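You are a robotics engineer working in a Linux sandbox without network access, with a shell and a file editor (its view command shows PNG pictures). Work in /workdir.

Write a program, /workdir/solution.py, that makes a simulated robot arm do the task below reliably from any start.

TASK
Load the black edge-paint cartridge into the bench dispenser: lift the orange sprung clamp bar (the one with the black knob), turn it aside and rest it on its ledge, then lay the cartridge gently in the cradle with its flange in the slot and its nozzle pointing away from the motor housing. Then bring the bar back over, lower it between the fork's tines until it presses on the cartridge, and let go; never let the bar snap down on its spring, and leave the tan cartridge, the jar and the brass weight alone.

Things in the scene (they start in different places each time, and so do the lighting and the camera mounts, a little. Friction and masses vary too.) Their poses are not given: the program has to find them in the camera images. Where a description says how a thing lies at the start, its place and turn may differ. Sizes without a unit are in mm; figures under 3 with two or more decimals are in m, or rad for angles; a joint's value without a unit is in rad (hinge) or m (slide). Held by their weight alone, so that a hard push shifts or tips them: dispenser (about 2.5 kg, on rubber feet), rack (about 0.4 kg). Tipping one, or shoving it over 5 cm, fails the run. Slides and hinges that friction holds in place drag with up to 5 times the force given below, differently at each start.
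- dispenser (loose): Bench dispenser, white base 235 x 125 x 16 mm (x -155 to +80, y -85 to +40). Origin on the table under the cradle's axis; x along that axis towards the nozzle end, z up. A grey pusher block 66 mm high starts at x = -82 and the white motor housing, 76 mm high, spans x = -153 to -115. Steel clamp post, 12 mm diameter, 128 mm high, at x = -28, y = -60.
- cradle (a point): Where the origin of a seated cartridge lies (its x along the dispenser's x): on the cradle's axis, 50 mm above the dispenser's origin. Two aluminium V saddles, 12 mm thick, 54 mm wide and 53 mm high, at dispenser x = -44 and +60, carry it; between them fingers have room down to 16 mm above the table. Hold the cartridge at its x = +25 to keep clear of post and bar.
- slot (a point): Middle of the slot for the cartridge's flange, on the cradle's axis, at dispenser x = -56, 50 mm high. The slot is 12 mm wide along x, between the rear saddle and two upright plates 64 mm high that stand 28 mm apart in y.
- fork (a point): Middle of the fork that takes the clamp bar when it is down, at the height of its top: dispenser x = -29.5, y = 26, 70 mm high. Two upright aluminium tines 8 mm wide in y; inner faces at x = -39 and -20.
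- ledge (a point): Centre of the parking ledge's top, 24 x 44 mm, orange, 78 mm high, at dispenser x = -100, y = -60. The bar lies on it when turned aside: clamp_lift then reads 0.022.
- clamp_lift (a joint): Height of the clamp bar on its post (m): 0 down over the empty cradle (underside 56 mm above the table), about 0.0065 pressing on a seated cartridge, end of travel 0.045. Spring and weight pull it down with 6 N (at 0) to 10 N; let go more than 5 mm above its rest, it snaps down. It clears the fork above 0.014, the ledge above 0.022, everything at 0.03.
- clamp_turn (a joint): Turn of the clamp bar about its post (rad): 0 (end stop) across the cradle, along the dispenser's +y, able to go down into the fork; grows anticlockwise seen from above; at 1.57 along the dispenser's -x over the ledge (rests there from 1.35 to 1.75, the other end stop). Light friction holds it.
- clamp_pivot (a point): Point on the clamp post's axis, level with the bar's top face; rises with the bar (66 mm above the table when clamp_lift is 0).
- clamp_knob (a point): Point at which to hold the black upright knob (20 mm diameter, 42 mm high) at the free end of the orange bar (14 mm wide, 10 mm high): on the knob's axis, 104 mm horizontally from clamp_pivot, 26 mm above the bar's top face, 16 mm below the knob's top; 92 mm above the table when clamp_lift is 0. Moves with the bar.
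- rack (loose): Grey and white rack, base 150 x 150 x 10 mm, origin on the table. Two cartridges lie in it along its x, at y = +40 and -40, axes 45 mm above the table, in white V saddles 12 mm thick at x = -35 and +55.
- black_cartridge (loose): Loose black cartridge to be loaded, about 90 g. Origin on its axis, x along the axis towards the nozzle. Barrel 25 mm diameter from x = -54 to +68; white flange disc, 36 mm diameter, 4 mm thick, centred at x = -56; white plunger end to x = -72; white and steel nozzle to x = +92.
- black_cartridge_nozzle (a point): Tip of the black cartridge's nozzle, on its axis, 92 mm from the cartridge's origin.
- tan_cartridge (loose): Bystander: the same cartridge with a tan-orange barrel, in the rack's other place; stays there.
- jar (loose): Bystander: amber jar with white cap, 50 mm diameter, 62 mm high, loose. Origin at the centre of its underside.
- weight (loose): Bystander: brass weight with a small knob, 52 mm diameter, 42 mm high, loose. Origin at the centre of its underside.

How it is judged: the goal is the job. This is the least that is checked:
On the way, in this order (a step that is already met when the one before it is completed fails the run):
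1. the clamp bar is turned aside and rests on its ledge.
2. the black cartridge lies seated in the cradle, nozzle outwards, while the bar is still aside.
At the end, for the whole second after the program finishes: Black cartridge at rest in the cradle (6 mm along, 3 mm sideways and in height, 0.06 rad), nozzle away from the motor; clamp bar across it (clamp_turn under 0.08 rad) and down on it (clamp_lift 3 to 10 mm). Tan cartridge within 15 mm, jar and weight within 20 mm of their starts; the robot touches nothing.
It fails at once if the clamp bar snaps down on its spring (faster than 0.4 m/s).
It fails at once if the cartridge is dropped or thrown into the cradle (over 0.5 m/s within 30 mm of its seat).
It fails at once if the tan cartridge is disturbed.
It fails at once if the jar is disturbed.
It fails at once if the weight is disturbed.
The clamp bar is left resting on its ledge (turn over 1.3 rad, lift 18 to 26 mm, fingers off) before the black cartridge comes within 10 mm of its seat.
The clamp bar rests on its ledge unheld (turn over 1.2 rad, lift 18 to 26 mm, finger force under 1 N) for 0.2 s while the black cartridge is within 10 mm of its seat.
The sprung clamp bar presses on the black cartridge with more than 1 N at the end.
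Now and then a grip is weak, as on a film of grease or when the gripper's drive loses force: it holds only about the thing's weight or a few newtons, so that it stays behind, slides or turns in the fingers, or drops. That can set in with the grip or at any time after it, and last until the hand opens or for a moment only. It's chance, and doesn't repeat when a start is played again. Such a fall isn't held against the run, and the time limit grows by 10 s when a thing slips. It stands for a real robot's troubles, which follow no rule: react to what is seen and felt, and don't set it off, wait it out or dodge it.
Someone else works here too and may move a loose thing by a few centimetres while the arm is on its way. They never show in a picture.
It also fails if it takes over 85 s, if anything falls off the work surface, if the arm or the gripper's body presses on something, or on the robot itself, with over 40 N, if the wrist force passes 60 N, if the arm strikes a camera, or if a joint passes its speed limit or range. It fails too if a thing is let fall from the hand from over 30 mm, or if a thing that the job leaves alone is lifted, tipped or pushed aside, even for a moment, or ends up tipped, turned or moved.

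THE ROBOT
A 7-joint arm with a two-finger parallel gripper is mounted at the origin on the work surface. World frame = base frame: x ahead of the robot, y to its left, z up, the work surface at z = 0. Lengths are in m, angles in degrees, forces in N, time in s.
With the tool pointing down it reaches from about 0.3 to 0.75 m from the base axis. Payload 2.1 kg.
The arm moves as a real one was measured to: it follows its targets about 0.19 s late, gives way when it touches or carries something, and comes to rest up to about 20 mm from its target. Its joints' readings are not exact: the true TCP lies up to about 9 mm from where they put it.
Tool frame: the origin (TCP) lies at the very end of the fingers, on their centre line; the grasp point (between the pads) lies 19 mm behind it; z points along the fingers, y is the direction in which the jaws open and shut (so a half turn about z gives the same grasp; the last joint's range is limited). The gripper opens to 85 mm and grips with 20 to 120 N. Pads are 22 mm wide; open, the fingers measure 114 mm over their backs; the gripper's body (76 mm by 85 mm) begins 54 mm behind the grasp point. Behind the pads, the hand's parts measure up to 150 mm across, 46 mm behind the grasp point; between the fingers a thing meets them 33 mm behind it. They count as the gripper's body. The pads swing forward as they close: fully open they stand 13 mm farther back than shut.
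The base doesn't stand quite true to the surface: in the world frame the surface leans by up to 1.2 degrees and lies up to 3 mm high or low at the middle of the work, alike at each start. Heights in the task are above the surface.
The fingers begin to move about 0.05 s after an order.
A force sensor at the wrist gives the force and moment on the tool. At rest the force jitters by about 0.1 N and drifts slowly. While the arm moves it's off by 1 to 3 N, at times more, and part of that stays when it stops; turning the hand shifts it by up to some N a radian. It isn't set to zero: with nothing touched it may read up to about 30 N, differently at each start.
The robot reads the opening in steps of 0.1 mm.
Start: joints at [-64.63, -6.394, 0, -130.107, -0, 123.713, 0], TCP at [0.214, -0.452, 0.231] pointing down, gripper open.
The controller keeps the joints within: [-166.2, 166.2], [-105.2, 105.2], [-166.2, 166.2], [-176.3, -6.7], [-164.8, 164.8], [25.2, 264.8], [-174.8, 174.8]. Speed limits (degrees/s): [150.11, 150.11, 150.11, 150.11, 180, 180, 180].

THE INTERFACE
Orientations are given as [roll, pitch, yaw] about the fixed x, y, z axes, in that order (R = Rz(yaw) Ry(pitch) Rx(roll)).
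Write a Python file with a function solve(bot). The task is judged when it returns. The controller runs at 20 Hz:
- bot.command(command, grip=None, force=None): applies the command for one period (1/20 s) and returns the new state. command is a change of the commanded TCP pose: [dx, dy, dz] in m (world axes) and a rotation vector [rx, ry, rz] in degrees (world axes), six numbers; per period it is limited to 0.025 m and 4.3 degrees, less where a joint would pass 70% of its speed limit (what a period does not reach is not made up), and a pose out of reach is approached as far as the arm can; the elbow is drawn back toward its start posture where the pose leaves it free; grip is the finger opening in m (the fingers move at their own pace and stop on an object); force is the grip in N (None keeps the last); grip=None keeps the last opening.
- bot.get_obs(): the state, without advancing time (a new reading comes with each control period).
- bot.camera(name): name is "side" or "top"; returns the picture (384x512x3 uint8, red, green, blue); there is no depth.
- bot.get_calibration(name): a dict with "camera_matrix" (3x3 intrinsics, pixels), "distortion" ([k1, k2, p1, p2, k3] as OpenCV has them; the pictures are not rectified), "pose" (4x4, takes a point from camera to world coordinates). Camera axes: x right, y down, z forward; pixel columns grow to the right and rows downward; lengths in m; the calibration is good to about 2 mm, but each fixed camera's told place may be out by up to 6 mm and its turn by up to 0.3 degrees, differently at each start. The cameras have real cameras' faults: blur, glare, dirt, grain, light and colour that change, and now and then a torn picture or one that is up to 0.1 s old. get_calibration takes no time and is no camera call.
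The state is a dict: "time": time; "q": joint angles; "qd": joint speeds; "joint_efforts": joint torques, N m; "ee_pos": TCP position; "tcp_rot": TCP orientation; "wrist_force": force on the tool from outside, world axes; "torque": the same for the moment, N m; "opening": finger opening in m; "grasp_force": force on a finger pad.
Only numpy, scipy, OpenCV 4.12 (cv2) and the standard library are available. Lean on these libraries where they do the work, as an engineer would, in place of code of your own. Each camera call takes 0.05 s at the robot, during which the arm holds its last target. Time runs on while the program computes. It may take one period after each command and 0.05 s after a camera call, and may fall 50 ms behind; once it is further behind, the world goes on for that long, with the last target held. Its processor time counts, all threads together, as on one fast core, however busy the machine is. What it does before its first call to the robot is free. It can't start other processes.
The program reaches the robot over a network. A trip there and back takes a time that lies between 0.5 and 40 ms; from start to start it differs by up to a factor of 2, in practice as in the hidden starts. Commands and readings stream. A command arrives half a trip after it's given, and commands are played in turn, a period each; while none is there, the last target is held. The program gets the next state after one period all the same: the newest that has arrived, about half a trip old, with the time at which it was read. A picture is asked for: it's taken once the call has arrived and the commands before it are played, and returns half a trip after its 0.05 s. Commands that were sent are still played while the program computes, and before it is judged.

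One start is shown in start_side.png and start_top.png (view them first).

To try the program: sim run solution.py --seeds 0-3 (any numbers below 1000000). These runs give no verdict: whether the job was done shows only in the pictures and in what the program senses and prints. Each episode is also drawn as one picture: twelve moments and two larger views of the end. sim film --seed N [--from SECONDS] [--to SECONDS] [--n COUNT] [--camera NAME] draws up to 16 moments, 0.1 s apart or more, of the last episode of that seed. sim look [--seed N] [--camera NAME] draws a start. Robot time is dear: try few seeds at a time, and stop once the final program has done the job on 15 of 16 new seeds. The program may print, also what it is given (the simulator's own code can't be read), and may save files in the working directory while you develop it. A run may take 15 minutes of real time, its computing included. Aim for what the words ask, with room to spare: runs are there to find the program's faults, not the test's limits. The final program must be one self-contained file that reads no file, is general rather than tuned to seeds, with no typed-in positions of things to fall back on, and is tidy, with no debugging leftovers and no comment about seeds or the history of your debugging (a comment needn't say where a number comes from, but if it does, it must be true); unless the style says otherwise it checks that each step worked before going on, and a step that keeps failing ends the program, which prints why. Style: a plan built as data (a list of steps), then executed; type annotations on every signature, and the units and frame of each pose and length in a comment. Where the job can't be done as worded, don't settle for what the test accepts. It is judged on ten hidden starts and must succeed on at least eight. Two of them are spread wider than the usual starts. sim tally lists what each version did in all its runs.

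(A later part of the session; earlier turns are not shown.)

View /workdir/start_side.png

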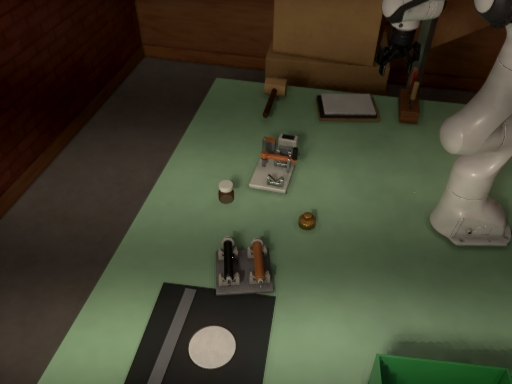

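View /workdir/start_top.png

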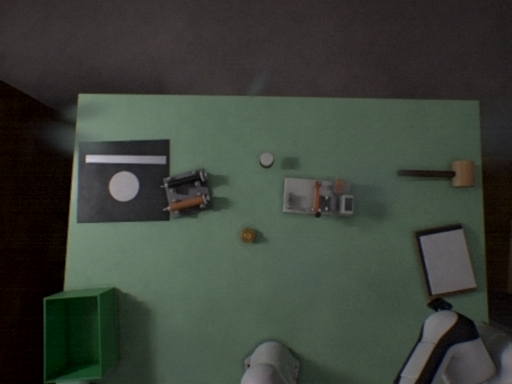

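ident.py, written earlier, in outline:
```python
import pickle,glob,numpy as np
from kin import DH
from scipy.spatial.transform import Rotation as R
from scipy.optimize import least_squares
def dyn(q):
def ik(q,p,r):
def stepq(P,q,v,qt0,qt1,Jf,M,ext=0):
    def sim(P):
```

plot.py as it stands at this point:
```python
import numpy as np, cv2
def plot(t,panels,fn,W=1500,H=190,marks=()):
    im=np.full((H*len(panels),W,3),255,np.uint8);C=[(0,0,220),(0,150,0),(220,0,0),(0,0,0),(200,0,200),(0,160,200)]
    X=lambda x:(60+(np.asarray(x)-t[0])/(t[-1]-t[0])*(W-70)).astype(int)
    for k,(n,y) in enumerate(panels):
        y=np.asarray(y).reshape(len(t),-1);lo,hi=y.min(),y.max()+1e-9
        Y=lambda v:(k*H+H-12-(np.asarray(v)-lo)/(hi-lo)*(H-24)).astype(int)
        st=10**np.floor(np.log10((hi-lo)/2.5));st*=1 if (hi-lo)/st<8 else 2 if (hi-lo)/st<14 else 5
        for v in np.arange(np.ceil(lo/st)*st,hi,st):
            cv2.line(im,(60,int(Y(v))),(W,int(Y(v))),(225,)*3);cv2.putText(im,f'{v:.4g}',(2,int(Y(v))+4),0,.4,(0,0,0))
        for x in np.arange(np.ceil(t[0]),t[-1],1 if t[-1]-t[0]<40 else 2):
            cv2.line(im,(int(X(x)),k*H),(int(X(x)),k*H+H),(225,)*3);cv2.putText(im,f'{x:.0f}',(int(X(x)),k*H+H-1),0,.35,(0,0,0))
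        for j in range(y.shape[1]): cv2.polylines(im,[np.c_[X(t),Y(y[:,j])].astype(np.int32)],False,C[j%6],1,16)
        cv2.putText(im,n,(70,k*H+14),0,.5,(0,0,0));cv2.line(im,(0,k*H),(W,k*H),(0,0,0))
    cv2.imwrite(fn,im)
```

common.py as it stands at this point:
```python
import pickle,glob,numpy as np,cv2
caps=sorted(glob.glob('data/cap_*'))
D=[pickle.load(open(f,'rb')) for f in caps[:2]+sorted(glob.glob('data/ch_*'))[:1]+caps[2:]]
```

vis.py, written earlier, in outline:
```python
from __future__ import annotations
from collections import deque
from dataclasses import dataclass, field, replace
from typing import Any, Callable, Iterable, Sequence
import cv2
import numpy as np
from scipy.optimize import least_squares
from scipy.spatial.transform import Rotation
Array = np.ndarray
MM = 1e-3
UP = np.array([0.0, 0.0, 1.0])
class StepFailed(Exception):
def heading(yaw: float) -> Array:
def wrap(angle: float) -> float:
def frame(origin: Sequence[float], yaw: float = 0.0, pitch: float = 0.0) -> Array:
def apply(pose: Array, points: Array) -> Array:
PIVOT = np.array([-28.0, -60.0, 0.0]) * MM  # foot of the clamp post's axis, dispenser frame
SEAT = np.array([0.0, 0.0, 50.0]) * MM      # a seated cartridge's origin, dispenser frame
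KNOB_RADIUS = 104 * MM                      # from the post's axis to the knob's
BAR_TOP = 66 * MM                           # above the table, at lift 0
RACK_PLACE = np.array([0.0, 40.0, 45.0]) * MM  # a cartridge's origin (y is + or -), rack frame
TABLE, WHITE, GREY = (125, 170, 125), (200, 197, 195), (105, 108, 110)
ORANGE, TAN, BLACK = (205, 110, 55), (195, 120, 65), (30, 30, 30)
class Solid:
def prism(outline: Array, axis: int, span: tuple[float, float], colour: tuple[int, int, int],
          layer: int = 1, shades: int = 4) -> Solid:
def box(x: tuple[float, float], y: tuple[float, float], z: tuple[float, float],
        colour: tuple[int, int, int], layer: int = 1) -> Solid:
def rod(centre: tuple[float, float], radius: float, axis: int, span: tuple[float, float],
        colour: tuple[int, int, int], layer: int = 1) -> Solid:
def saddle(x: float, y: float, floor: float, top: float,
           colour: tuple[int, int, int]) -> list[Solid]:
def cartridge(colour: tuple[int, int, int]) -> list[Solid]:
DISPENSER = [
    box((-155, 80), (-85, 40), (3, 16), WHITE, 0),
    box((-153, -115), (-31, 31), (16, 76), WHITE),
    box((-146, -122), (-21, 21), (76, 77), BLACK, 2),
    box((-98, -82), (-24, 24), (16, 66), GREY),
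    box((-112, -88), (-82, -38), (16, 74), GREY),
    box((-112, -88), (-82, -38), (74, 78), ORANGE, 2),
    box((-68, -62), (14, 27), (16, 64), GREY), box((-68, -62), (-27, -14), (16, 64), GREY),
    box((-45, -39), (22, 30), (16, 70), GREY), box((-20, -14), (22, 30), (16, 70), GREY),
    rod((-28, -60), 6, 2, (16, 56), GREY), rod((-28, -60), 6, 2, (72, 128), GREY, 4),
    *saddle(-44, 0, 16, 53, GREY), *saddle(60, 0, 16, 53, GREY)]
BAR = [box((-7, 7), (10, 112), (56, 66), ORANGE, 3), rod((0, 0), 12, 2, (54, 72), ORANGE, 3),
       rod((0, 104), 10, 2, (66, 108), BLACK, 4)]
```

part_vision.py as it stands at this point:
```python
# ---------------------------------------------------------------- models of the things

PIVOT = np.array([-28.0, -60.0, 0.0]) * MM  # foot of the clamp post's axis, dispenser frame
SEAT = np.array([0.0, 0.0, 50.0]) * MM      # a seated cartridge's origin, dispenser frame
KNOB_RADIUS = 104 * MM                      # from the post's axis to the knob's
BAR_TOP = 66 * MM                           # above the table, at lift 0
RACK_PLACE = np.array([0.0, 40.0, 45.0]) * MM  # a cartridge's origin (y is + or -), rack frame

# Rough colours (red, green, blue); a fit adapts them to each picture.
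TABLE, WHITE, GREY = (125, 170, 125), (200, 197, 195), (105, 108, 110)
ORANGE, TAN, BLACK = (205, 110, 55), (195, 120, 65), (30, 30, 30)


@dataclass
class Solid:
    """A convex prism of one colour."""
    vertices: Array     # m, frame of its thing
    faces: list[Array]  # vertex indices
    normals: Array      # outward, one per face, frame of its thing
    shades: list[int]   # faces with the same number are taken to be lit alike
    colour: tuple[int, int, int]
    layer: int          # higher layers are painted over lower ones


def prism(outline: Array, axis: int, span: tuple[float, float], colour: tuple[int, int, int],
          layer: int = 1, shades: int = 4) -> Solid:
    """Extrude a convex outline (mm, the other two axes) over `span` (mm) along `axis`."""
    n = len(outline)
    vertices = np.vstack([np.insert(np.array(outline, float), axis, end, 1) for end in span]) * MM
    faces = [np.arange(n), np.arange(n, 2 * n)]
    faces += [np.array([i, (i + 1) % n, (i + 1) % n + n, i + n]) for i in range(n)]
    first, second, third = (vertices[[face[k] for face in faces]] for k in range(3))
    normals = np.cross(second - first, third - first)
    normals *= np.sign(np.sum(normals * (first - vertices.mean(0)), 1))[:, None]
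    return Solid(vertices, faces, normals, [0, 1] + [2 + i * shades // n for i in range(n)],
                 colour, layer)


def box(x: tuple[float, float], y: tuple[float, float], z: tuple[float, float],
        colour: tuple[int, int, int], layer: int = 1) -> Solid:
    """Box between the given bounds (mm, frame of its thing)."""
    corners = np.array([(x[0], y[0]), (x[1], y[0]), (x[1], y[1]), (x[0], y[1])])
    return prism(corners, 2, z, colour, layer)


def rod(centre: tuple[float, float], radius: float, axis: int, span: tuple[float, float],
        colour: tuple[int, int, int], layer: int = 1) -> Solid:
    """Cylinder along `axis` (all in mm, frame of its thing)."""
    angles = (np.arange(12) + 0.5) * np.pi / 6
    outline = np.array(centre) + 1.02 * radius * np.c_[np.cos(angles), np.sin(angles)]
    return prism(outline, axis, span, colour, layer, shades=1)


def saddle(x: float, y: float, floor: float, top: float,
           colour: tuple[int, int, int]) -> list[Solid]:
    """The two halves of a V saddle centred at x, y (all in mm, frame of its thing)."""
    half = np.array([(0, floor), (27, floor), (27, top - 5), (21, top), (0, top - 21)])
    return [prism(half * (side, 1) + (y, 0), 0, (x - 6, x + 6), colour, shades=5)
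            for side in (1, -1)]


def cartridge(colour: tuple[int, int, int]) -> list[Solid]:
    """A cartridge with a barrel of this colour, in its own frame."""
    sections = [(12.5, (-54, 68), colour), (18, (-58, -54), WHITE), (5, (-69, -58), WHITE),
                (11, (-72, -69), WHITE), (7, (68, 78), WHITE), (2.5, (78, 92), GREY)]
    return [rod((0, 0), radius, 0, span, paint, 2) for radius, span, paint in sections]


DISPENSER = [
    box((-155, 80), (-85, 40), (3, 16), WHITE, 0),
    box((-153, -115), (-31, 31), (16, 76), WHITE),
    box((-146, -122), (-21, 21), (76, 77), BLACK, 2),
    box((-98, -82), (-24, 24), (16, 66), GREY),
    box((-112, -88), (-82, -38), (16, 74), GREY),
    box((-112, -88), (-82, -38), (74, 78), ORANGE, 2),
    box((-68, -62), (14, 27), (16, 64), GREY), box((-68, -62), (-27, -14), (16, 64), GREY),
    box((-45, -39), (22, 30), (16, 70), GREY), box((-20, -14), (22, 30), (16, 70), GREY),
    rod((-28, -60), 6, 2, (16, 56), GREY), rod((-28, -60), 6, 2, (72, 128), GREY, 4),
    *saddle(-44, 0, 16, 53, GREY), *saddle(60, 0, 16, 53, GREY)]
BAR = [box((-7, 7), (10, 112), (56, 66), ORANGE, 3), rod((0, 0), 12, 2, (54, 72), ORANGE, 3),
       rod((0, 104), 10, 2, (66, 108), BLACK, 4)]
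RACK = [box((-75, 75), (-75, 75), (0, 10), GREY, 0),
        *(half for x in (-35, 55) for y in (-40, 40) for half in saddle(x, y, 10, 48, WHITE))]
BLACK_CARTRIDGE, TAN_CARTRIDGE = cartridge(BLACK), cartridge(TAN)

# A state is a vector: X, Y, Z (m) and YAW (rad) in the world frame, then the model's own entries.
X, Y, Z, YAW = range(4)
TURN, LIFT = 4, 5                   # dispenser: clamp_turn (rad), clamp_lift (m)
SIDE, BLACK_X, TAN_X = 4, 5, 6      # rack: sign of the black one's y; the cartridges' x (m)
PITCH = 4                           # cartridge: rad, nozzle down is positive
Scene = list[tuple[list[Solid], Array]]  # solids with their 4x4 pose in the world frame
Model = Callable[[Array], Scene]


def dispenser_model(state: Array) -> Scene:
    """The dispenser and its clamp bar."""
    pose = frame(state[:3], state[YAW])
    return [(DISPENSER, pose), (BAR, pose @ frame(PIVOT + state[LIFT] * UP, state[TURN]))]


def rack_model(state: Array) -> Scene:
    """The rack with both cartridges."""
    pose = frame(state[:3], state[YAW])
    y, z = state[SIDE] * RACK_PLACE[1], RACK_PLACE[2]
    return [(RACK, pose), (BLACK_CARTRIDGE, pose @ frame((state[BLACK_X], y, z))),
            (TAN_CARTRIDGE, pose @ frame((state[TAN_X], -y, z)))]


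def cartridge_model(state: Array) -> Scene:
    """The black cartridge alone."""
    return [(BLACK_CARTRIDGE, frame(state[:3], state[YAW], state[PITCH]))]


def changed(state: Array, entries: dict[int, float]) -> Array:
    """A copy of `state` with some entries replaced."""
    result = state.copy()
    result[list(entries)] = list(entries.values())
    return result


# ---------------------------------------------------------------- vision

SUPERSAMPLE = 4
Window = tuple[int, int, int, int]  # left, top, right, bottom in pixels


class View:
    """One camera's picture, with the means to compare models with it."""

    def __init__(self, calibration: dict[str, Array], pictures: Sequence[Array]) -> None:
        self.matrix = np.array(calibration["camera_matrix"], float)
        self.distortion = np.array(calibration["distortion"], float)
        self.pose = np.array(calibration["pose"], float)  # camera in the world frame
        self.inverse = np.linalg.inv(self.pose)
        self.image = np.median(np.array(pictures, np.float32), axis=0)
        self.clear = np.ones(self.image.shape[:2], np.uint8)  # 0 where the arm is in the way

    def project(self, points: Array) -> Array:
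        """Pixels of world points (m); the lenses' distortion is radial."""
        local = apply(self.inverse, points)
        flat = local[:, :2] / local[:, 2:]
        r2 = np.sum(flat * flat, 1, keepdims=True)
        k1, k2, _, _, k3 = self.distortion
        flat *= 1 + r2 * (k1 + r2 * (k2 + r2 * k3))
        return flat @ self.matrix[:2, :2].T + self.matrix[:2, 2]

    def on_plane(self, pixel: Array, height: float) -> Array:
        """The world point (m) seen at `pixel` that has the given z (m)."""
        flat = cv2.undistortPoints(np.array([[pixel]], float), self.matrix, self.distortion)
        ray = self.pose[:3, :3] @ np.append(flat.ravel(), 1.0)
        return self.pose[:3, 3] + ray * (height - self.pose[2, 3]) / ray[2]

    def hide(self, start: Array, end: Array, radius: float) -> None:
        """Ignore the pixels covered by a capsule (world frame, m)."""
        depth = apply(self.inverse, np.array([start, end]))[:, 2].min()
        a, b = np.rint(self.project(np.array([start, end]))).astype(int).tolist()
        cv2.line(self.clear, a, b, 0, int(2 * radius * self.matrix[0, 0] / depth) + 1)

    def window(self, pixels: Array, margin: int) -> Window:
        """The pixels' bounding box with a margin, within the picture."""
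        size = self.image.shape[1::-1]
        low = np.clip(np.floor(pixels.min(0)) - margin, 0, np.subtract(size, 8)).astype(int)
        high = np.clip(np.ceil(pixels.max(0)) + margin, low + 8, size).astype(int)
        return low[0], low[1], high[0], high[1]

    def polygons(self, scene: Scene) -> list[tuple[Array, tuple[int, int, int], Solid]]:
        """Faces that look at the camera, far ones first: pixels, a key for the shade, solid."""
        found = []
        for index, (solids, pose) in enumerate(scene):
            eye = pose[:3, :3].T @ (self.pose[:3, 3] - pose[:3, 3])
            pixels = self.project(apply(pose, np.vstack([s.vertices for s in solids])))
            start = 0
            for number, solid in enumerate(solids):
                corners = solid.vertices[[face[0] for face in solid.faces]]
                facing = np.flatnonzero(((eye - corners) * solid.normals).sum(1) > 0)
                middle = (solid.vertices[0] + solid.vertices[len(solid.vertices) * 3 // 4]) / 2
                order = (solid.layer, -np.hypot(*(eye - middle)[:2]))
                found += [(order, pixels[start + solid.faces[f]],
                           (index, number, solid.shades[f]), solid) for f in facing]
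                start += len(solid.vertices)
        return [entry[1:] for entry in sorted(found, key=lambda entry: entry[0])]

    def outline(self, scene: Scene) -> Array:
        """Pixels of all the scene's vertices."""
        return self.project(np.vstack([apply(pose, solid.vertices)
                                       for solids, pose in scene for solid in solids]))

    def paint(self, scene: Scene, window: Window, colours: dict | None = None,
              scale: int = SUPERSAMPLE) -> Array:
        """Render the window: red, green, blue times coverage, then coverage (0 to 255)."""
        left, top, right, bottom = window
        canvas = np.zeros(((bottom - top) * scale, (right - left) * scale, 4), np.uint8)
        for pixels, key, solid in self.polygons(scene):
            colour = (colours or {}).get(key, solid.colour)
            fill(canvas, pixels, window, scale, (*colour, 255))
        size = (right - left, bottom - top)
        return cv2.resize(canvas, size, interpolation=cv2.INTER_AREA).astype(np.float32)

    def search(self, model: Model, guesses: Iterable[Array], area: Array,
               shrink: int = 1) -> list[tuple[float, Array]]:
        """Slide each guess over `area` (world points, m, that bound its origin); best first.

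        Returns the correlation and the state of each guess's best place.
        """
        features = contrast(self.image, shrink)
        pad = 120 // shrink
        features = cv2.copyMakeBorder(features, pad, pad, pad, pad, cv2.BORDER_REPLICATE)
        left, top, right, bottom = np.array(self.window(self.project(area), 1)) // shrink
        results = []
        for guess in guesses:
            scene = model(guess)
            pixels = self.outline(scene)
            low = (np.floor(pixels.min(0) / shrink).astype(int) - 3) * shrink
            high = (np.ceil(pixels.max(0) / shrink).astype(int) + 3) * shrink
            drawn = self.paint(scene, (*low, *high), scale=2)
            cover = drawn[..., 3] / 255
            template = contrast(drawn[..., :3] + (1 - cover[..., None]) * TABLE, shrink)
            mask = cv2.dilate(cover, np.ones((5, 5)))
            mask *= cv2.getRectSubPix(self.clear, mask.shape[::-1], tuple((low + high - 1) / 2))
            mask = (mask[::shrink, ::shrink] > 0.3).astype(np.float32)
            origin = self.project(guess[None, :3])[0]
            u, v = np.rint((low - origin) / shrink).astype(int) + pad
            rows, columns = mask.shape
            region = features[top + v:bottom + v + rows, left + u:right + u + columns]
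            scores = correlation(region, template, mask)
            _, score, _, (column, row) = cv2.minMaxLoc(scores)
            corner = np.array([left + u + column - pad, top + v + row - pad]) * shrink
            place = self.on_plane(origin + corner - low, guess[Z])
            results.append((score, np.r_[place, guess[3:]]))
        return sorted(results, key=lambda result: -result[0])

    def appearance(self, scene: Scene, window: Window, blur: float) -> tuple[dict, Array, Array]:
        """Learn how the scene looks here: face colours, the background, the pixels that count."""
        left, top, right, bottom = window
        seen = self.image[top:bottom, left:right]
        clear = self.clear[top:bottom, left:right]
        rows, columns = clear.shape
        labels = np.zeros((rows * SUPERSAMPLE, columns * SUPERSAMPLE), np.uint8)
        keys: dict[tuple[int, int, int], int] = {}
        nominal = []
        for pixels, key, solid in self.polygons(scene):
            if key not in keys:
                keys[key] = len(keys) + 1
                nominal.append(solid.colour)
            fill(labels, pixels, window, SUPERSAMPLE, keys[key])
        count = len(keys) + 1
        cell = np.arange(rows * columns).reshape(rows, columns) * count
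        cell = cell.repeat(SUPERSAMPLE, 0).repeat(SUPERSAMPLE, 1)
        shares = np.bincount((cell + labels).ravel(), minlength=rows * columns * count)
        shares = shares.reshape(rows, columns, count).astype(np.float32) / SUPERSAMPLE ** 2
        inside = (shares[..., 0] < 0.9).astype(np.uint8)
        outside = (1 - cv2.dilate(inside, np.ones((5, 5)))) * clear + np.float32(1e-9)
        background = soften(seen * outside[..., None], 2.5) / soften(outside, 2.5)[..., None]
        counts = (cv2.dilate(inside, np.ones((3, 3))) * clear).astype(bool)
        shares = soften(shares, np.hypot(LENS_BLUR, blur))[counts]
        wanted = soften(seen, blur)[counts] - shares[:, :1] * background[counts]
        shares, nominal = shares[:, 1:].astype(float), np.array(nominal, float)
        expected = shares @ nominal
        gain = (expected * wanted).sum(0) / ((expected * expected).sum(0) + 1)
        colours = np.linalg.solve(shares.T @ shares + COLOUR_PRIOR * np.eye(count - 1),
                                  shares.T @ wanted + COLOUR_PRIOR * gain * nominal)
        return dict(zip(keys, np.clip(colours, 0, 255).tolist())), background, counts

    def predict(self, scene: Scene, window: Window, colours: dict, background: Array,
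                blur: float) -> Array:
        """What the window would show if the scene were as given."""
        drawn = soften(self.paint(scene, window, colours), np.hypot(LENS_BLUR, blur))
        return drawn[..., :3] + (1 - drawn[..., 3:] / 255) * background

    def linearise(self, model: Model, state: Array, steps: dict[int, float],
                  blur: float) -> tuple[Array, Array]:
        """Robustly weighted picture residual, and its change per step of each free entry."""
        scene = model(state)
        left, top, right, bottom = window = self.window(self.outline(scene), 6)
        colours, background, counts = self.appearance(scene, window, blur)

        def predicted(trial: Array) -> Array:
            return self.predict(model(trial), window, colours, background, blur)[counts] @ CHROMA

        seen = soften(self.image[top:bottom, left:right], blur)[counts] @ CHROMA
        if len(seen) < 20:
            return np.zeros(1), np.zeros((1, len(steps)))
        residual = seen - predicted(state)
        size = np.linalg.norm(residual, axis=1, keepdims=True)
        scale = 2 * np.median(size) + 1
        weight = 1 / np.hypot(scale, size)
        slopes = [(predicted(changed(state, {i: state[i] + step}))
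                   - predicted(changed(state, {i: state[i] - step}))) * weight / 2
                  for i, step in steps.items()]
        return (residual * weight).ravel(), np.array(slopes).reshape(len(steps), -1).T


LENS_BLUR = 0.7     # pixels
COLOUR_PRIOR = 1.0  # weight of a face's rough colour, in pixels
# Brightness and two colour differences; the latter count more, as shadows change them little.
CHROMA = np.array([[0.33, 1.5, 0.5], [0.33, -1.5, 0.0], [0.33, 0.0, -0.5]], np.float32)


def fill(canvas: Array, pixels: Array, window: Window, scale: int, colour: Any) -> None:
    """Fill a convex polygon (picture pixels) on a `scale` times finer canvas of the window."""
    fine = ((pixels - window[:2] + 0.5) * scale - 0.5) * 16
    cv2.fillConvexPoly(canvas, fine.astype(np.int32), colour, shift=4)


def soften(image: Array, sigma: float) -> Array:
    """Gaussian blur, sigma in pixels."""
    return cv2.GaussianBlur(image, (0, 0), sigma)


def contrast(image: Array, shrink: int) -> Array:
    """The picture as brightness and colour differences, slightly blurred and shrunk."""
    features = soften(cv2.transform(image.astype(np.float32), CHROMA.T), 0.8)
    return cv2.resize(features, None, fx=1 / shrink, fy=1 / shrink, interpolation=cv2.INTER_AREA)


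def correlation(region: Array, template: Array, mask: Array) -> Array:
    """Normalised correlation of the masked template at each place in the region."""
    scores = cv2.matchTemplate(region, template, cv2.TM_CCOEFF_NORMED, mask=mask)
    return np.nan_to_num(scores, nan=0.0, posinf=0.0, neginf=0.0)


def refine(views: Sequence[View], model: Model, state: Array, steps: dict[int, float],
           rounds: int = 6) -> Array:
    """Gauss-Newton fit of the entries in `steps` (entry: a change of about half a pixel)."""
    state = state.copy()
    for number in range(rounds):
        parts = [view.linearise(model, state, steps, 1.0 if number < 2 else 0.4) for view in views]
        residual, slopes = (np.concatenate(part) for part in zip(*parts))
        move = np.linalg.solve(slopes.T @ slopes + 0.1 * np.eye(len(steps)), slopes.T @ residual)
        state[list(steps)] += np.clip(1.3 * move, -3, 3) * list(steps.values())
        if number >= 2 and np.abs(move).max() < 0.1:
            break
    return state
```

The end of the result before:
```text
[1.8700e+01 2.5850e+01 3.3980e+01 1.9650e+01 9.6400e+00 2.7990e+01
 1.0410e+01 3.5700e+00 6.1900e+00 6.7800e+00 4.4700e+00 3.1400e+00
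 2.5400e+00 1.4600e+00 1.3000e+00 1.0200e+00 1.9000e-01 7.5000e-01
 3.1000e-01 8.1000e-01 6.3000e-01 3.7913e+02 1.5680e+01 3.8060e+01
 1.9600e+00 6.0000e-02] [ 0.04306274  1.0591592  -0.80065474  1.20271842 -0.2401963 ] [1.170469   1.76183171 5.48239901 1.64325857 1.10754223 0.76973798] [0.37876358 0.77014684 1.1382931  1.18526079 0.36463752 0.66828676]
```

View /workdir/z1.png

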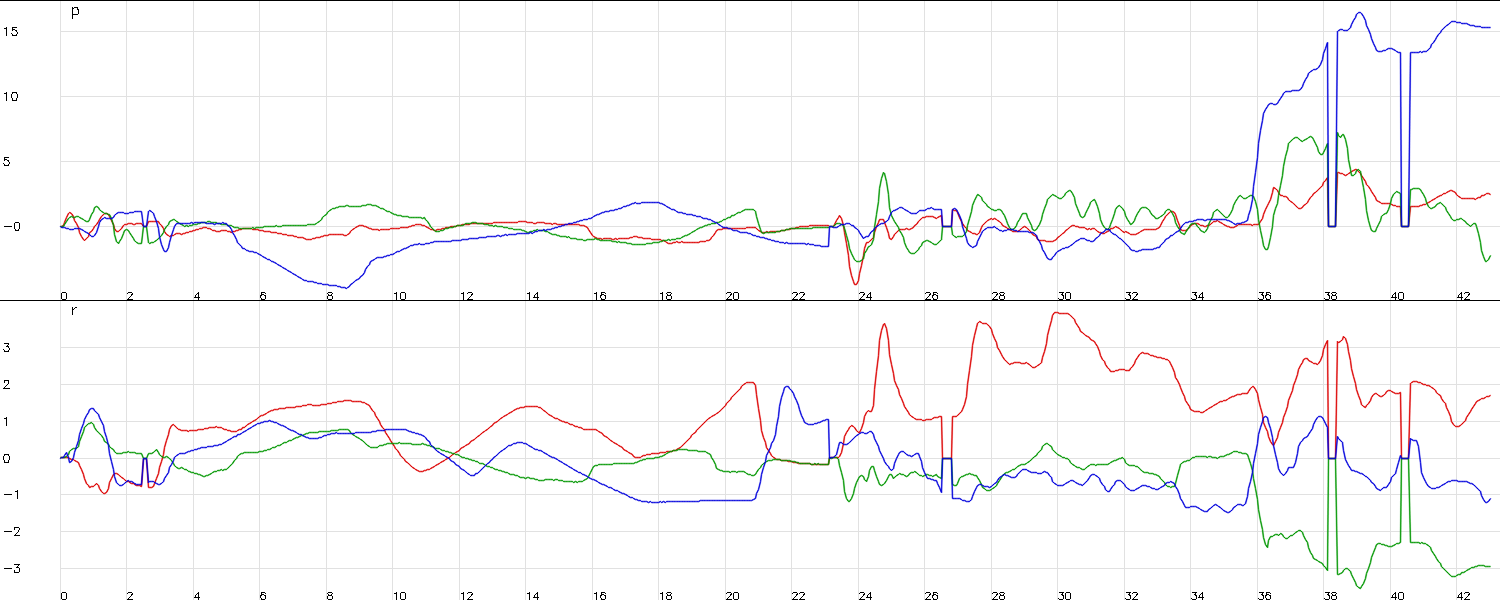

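```bash
cd /workdir; cat > tune.py <<'E'
import numpy as np,sys
from ident import *
from multiprocessing import Pool
P=np.load('data/P.npy')[None]
SC=[((.5,-.15,.19),-1.57,.25,1),((.5,-.15,.11),-1.57,.06,.3),((.5,-.15,.09),-1.57,.015,.2),((.503,-.147,.102),-1.57,.05,.8),((.503,-.147,.14),-1.57,.04,.3),((.6,-.25,.14),0,.06,.5),((.6,-.25,.12),0,.015,.3),((.6,-.25,.2),0,.2,0),((.45,.28,.15),1.3,.25,1),((.45,.28,.03),1.3,.08,.8),((.45,.28,.15),1.3,.1,0),((.55,-.1,.14),1.6,.25,1),((.55,-.1,.06),1.6,.06,.5),((.55,-.115,.06),1.6,.012,.5)]
def ease(s): s=min(s,1);return s*s*(3-2*s)
G=[];Wt=[];g=np.r_[dyn(Q0)[0],np.radians(-64.63)]
for p,y,sp,h in SC:
    e=np.r_[p,y];l=np.linalg.norm((e-g)[:3]);n=int(max(l/sp,abs(y-g[3])/.85,2.2*l**.5)/.05)+1
    for i in range(n+4+int(h*20)): G.append(g+(e-g)*ease((i+1)/n));Wt.append(1 if sp<.15 or i>n+14 else .05)
    g=e
G=np.array(G);Wt=np.array(Wt)
def run(k,full=False,fs=1):
    kp=k[0:3];ki=k[3:6];rp,ri,cap,vs,ff,v0,ke,kd=k[6:14];Pp=P.copy();Pp[0,14:21]+=np.log(fs)
    E=np.exp(P[0,:26])
    q=Q0[None].copy();v=0*q;qt=a=b=Q0;I=np.zeros(6);out=[];el=np.zeros(6)
    for i,g in enumerate(G):
        p,r,J,Jf,M=dyn(q[0]);d=G[max(i-5,0)]
        e=np.r_[d[:3]-p,R.from_matrix(R.from_euler('xyz',[np.pi,0,d[3]]).as_matrix()@r.T).as_rotvec()];out.append(e)
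        c=np.r_[[cap*1e-3]*3,[.02]*3];e=np.clip(e,-c,c)
        an=np.arctan2(p[1],p[0]);B=np.array([[np.cos(an),np.sin(an),0],[-np.sin(an),np.cos(an),0],[0,0,1]])
        sp=np.linalg.norm((g-d)[:3])/.25+abs(g[3]-d[3])/.25*.1;w=1/(1+(sp/vs)**2)
        I+=.05*w*np.r_[B.T@(ki*(B@e[:3])),ri*e[3:]]
        u=I+np.r_[B.T@(kp*(B@e[:3])),rp*e[3:]]
        if ff:
            vd=(g-G[max(i-1,0)])/.05;vq=np.linalg.pinv(J)@(np.r_[vd[:3],0,0,vd[3]]+ke*e)
            K=np.diag(E[:7])+Jf.T@np.diag([E[21]]*3+[E[22]]*3)@Jf
            u=u+ff*J@np.linalg.solve(K,E[14:21]*np.tanh(vq/v0))
        qt=ik(qt,g[:3]+u[:3],R.from_rotvec(u[3:]).as_matrix()@R.from_euler('xyz',[np.pi,0,g[3]]).as_matrix())
        q,v=stepq(Pp,q,v,a,b,Jf,M);a,b=b,qt
    o=np.array(out)
    if full: return o
    return np.sqrt(np.sum(Wt*((o*[1e3,1e3,1e3,60,60,40])**2).sum(1))/Wt.sum())
def cost(k): return (run(k,fs=.8)+run(k,fs=1.25))/2
if __name__=='__main__':
  rng=np.random.default_rng(0)
  with Pool(4) as pool:
    for ff in(0,.7):
        m=np.array([.4,.15,.4,3,2,3,.3,2,6,.1,ff,.01,1,1]);sg=.4
        print(cost(m))
        for it in range(14):
            C=m*np.exp(sg*rng.normal(size=(24,14)));c=np.array(pool.map(cost,C));m=np.exp(np.log(C[np.argsort(c)[:5]]+1e-12).mean(0))*(m>0);sg*=.93
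        print(ff,cost(m),m.round(3).tolist());np.save(f'data/k{ff}.npy',m)
  from plot import plot
  A=[run(np.load(f'data/k{f}.npy'),True) for f in(0,.7)]
  plot(np.arange(len(G))*.05,[('w',Wt)]+[x for o in A for x in(('p',np.clip(o[:,:3]*1e3,-7,7)),('r',np.clip(o[:,3:]*57,-2,2)))],'z1.png')
E
time OMP_NUM_THREADS=1 python3 tune.py
```

View /workdir/z1.png

```text
4.024909927315876
0 2.9697935454956883 [1.597, 0.399, 0.866, 2.137, 4.913, 2.338, 0.378, 3.36, 10.012, 0.178, 0.0, 0.01, 1.275, 0.815]
2.875435434370771
0.7 1.8882139248157819 [0.657, 0.595, 0.521, 2.613, 3.479, 1.75, 0.318, 2.609, 6.596, 0.289, 1.082, 0.014, 1.15, 0.545]

real	4m46.899s
user	18m22.158s
sys	0m0.250s
```

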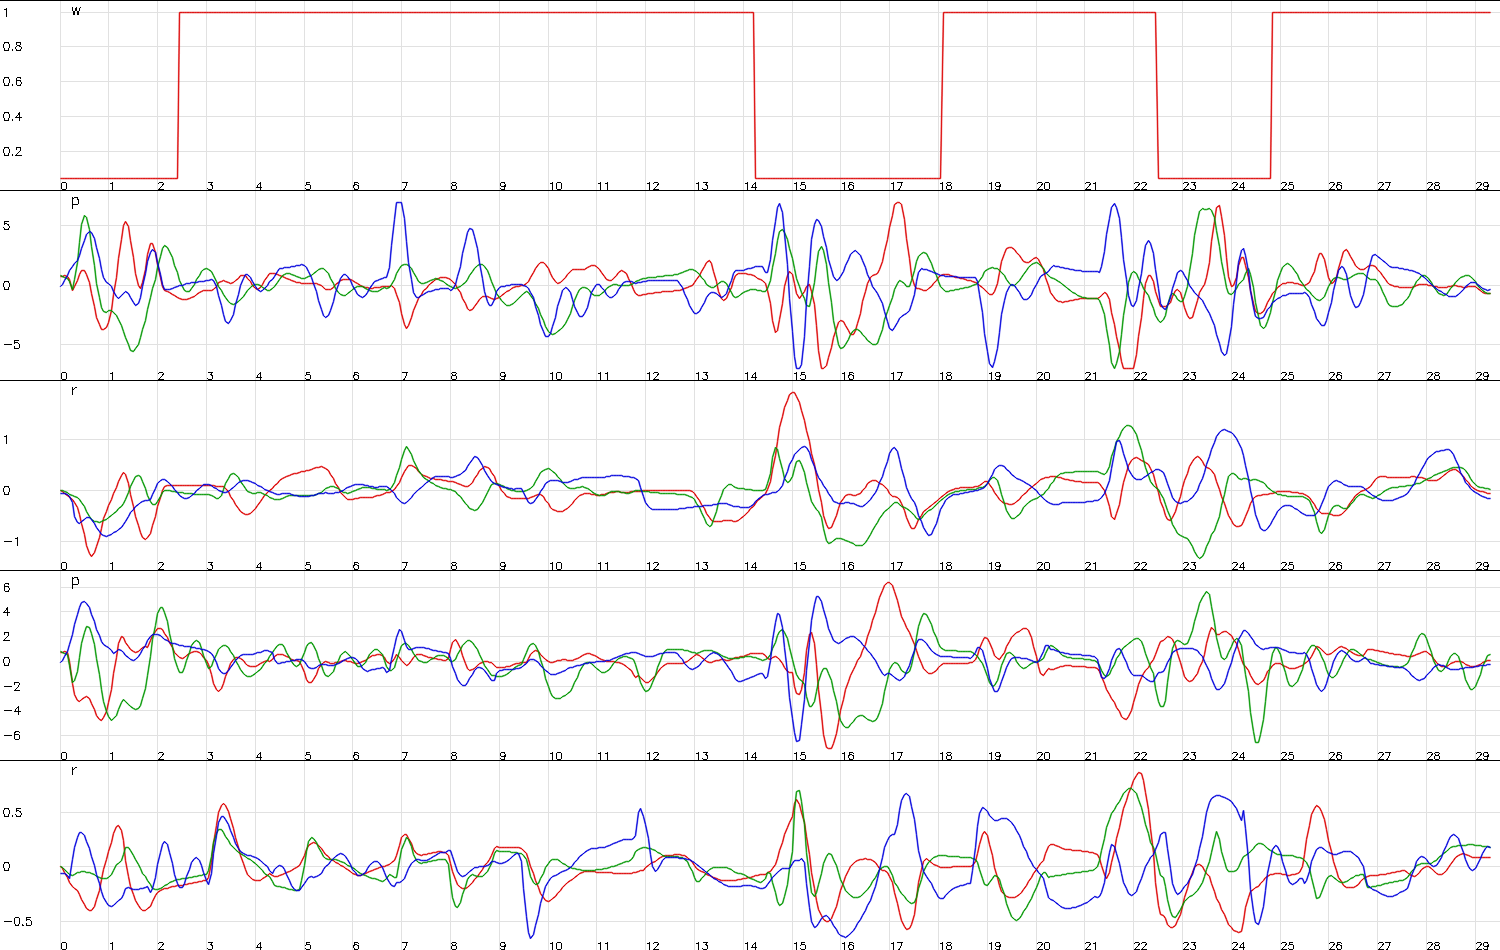

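```bash
cd /workdir; python3 - <<'E'
s=open('part_vision.py').read()
a=s.index("    def hide(");b=s.index("    def window(")
s=s[:a]+'''    def hide(self, scene: Scene) -> None:
        """From now on ignore the pixels that these solids cover, and a rim around them."""
        rows, columns = self.clear.shape
        cover = self.paint(scene, (0, 0, columns, rows), scale=1)[..., 3]
        self.clear[cv2.dilate(cover, np.ones((5, 5))) > 0] = 0

'''+s[b:]
s=s.replace('''DISPENSER = [
''','''def link(start: tuple[float, float], end: tuple[float, float], thickness: float,
         width: float) -> Solid:
    """A finger link between two joints (y, z in mm, tool frame), `width` mm along x."""
    along = np.subtract(end, start) / np.hypot(*np.subtract(end, start)) * thickness / 2
    across = along[::-1] * (1, -1)
    outline = [start - along / 2 + across, start - along / 2 - across,
               end + along / 2 - across, end + along / 2 + across]
    return prism(np.array(outline), 0, (-width / 2, width / 2), BLACK, 5, shades=1)


def pad_setback(opening: float) -> float:
    """How far the fingertips stand behind the TCP at this opening (both in m)."""
    length = 57 * MM
    return length - np.sqrt(length ** 2 - (opening / 2 - 5 * MM) ** 2)


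def gripper(opening: float) -> list[Solid]:
    """The gripper at this opening (m), in the tool frame."""
    pad, tip = opening / 2 / MM, -pad_setback(opening) / MM
    solids = [rod((0, 0), 37.5, 2, (-172, -122), BLACK, 6),
              box((-18, 18), (-37, 37), (-122, -90), BLACK, 5)]
    for side in (1, -1):
        knuckle, heel = (side * (pad + 8), tip - 45), (side * (pad + 26), tip - 51)
        crank = (side * (pad / 3 + 52), tip - 95)
        solids += [box((-11, 11), (side * pad, side * (pad + 7)), (tip - 38, tip), BLACK, 5),
                   link((side * (pad + 8), tip - 6), knuckle, 8, 14),
                   link((side * 13, -102), knuckle, 11, 37), link(knuckle, heel, 10, 14),
                   link(heel, crank, 11, 26), link(crank, (side * 31, -108), 9, 14)]
    return solids


WRIST = [rod((0, 0), 48, 2, (-380, -172), WHITE, 7)]  # tool frame
DISPENSER = [
''')
open('part_vision.py','w').write(s)
E
cat part_head.py part_vision.py > vis.py; cat > th.py <<'E'
from common import *
from vis import *
rows=[]
for f in sorted(glob.glob('data/t1*'))[:1]+sorted(glob.glob('data/ch*'))[:1]:
  d=pickle.load(open(f,'rb'))
  for o,s,t in d['pics']:
    v=View(d['side_cal'],s if isinstance(s,list) else [s]);G=gripper(o['opening']);Rm=Rotation.from_euler('xyz',o['tcp_rot'],degrees=True).as_matrix()
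    def model(s):
        T=np.eye(4);T[:3,:3]=Rm;T[:3,3]=s[:3];return [(G,T)]
    s0=np.r_[o['ee_pos'],0];ar=np.array([s0[:3]+[a,b,0] for a in(-.03,.03) for b in(-.04,.04)])
    sc,g=v.search(model,[s0],ar)[0];s=refine([v],model,g,{X:.0015,Y:.002});print(round(sc,2),((g-s0)*1e3).round(1),((s-s0)*1e3).round(1))
    u,w=v.project(s[None,:3])[0].astype(int);W=(u-30,w-60,u+30,w+12)
    im=cv2.resize((v.image[W[1]:W[3],W[0]:W[2],::-1]/255)**.6*255,None,fx=7,fy=7,interpolation=cv2.INTER_CUBIC).clip(0,255).astype(np.uint8)
    c=np.zeros(im.shape[:2],np.uint8)
    for p,_,_ in v.polygons(model(s)): fill(c,p,W,7,255)
    im[cv2.morphologyEx(c,cv2.MORPH_GRADIENT,np.ones((2,2)))>0]=(0,0,255);rows.append(im)
rows.append(rows[0]*0)
cv2.imwrite('z1.png',np.vstack([np.hstack(rows[:4]),np.hstack(rows[4:])]))
E
python3 th.py
```

View /workdir/z1.png

```text
0.42 [-2.4 16.9  0.   0. ] [2.6 1.9 0.  0. ]
0.48 [-1.4 32.2  0.   0. ] [-2.6 31.8  0.   0. ]
0.48 [-0.4 46.  -0.   0. ] [ 0.1 57.1 -0.   0. ]
0.43 [-1.8 13.7 -0.   0. ] [ 0.8  3.6 -0.   0. ]
0.52 [ 0.9 52.3 -0.   0. ] [-1.6 56.8 -0.   0. ]
0.55 [ 2.5 23.1  0.   0. ] [ 4.6 12.   0.   0. ]
0.52 [-5.1 50.8  0.   0. ] [-6.2 59.2  0.   0. ]
```

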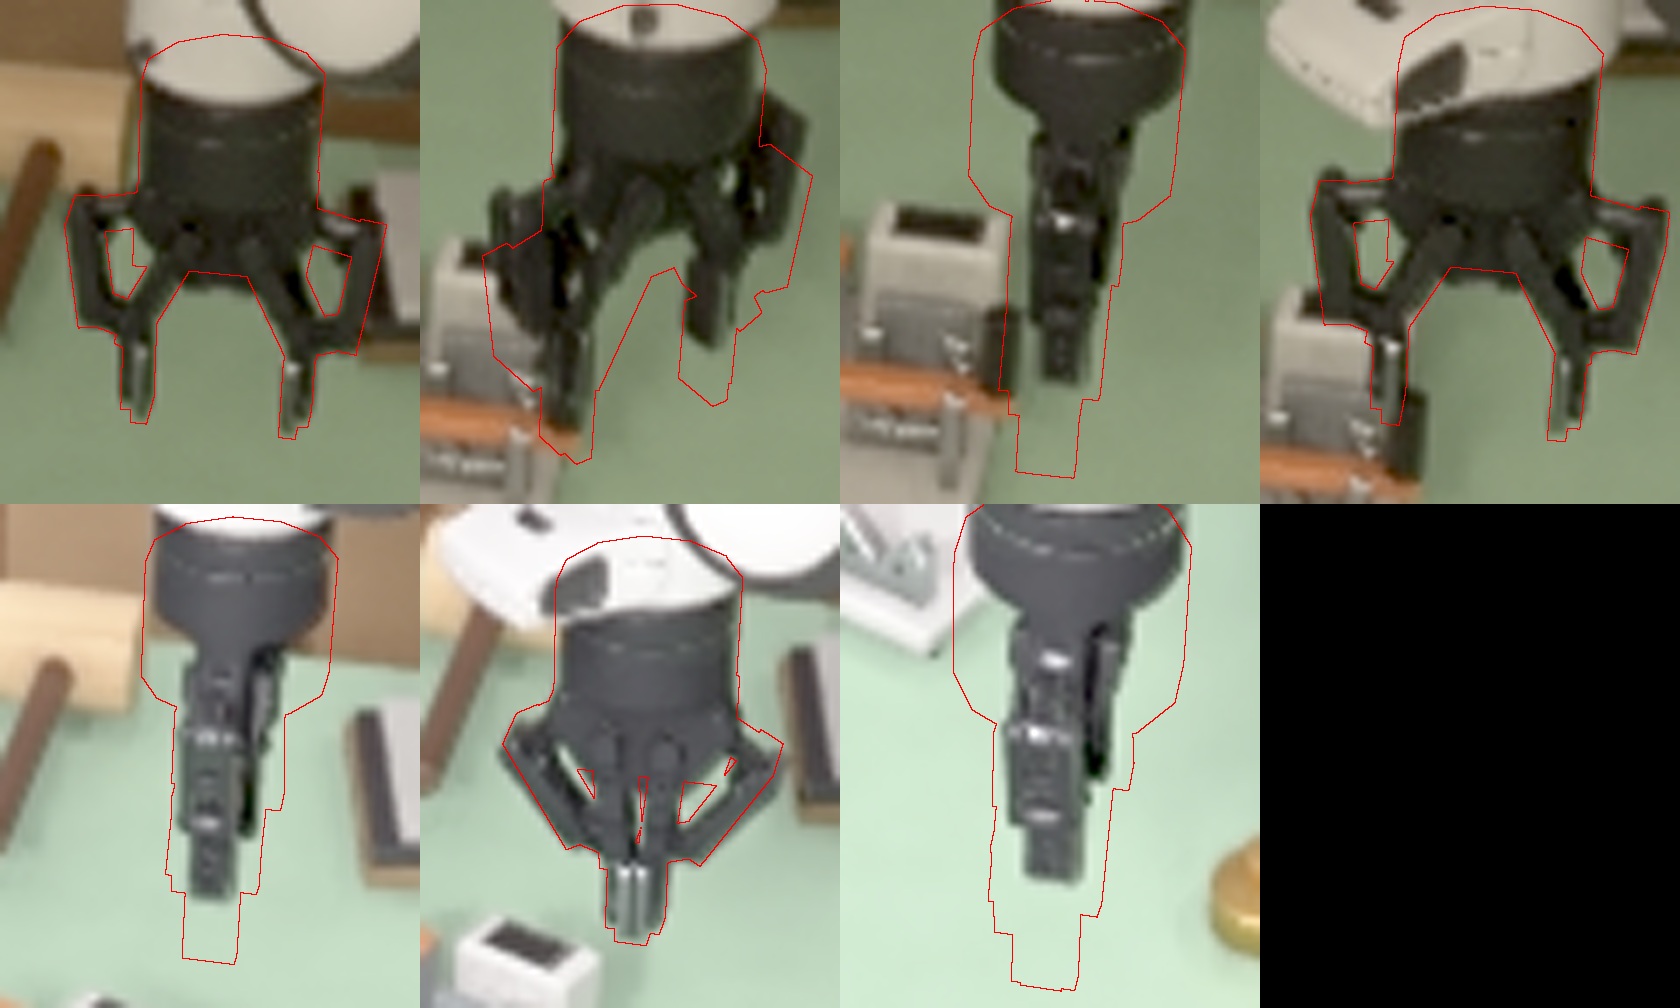

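```bash
cd /workdir; cat > th2.py <<'E'
from common import *
from vis import *
def grip(opening,k):
    pad, tip = opening / 2 / MM, -pad_setback(opening) / MM
    solids = [rod((0, 0), k[0], 2, (-172, k[1]), BLACK, 6), box((-k[2], k[2]), (-k[3], k[3]), (k[1], k[4]), BLACK, 5)]
    for side in (1, -1):
        knuckle, heel = (side * (pad + k[5]), tip - k[6]), (side * (pad + k[7]), tip - k[8])
        crank = (side * (pad / 3 + k[9]), tip - k[10])
        solids += [box((-11, 11), (side * pad, side * (pad + 7)), (tip - 38, tip), BLACK, 5),
                   link((side * (pad + k[11]), tip - k[12]), knuckle, 8, 14),
                   link((side * 13, -102), knuckle, k[13], k[14]), link(knuckle, heel, 10, 14),
                   link(heel, crank, k[15], k[16]), link(crank, (side * 31, -108), 9, 14)]
    return solids
K=np.array([37,-128,17,37,-87,8,45,25,51,51,97,7,6,11,36,10,25.])
items=[]
for f in sorted(glob.glob('data/t1*'))[:1]+sorted(glob.glob('data/ch*'))[:1]:
  d=pickle.load(open(f,'rb'))
  for o,s,t in d['pics']:
    v=View(d['side_cal'],s if isinstance(s,list) else [s]);Rm=Rotation.from_euler('xyz',o['tcp_rot'],degrees=True).as_matrix()
    def model(s,o=o,Rm=Rm):
        T=np.eye(4);T[:3,:3]=Rm;T[:3,3]=s[:3];return [(grip(o['opening'],s[4:]),T)]
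    s0=np.r_[o['ee_pos'],0,K];ar=np.array([s0[:3]+[a,b,0] for a in(-.025,.025) for b in(-.035,.035)])
    v.hide([([rod((0,0),65,2,(-380,-170),WHITE)],model(s0)[0][1])])
    sc,g=v.search(model,[s0],ar)[0];s=refine([v],model,g,{X:.0015,Y:.002});print(round(sc,2),((g-s0)*1e3).round(1)[:2],((s-s0)*1e3).round(1)[:2])
    items.append([v,model,s,s0])
K0=K.copy()
for it in range(12):
    A=[v.linearise(m,s,{4+i:1.5 for i in range(len(K))},.4) for v,m,s,_ in items[:5]+items[6:]];r,J=(np.concatenate(a) for a in zip(*A))
    K+=1.5*np.linalg.solve(J.T@J+2*np.eye(len(K)),J.T@r+.7*(K0-K))
    for i in items: i[2][4:]=K;i[2]=refine([i[0]],i[1],i[2],{X:.0015,Y:.002},4)
print(K.round(1).tolist());rows=[]
for v,model,s,s0 in items:
    print(((s-s0)*1e3).round(1)[:2])
    u,w=v.project(s[None,:3])[0].astype(int);W=(u-30,w-60,u+30,w+12)
    im=cv2.resize((v.image[W[1]:W[3],W[0]:W[2],::-1]/255)**.8*255,None,fx=7,fy=7,interpolation=cv2.INTER_CUBIC).clip(0,255).astype(np.uint8)
    c=np.zeros(im.shape[:2],np.uint8)
    for p,_,_ in v.polygons(model(s)): fill(c,p,W,7,255)
    im[cv2.morphologyEx(c,cv2.MORPH_GRADIENT,np.ones((2,2)))>0]=(0,0,255);rows.append(im)
rows.append(rows[0]*0)
cv2.imwrite('z1.png',np.vstack([np.hstack(rows[:4]),np.hstack(rows[4:])]))
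E
python3 th2.py
```

View /workdir/z1.png

```text
0.72 [2.3 6.3] [2.5 1.6]
0.79 [0. 0.] [0.5 1.1]
0.85 [ 0.6 -4.6] [ 2.1 -1.2]
0.75 [0. 0.] [0.8 3.5]
0.77 [ 4.2 12.8] [ 4.6 10.5]
0.81 [ 3.4 17.7] [ 3.7 14.5]
0.89 [1.  7.9] [1.4 6.2]
[36.4, -128.0, 15.2, 33.1, -80.1, 7.8, 45.4, 26.1, 51.0, 51.5, 97.6, 8.9, 6.9, 8.3, 32.8, 11.0, 24.6]
[2.2 2. ]
[ 1.  -0.4]
[ 2.1 -0.2]
[0.9 3.1]
[ 4.7 11.1]
[ 4.2 12.5]
[1.7 6.8]
```

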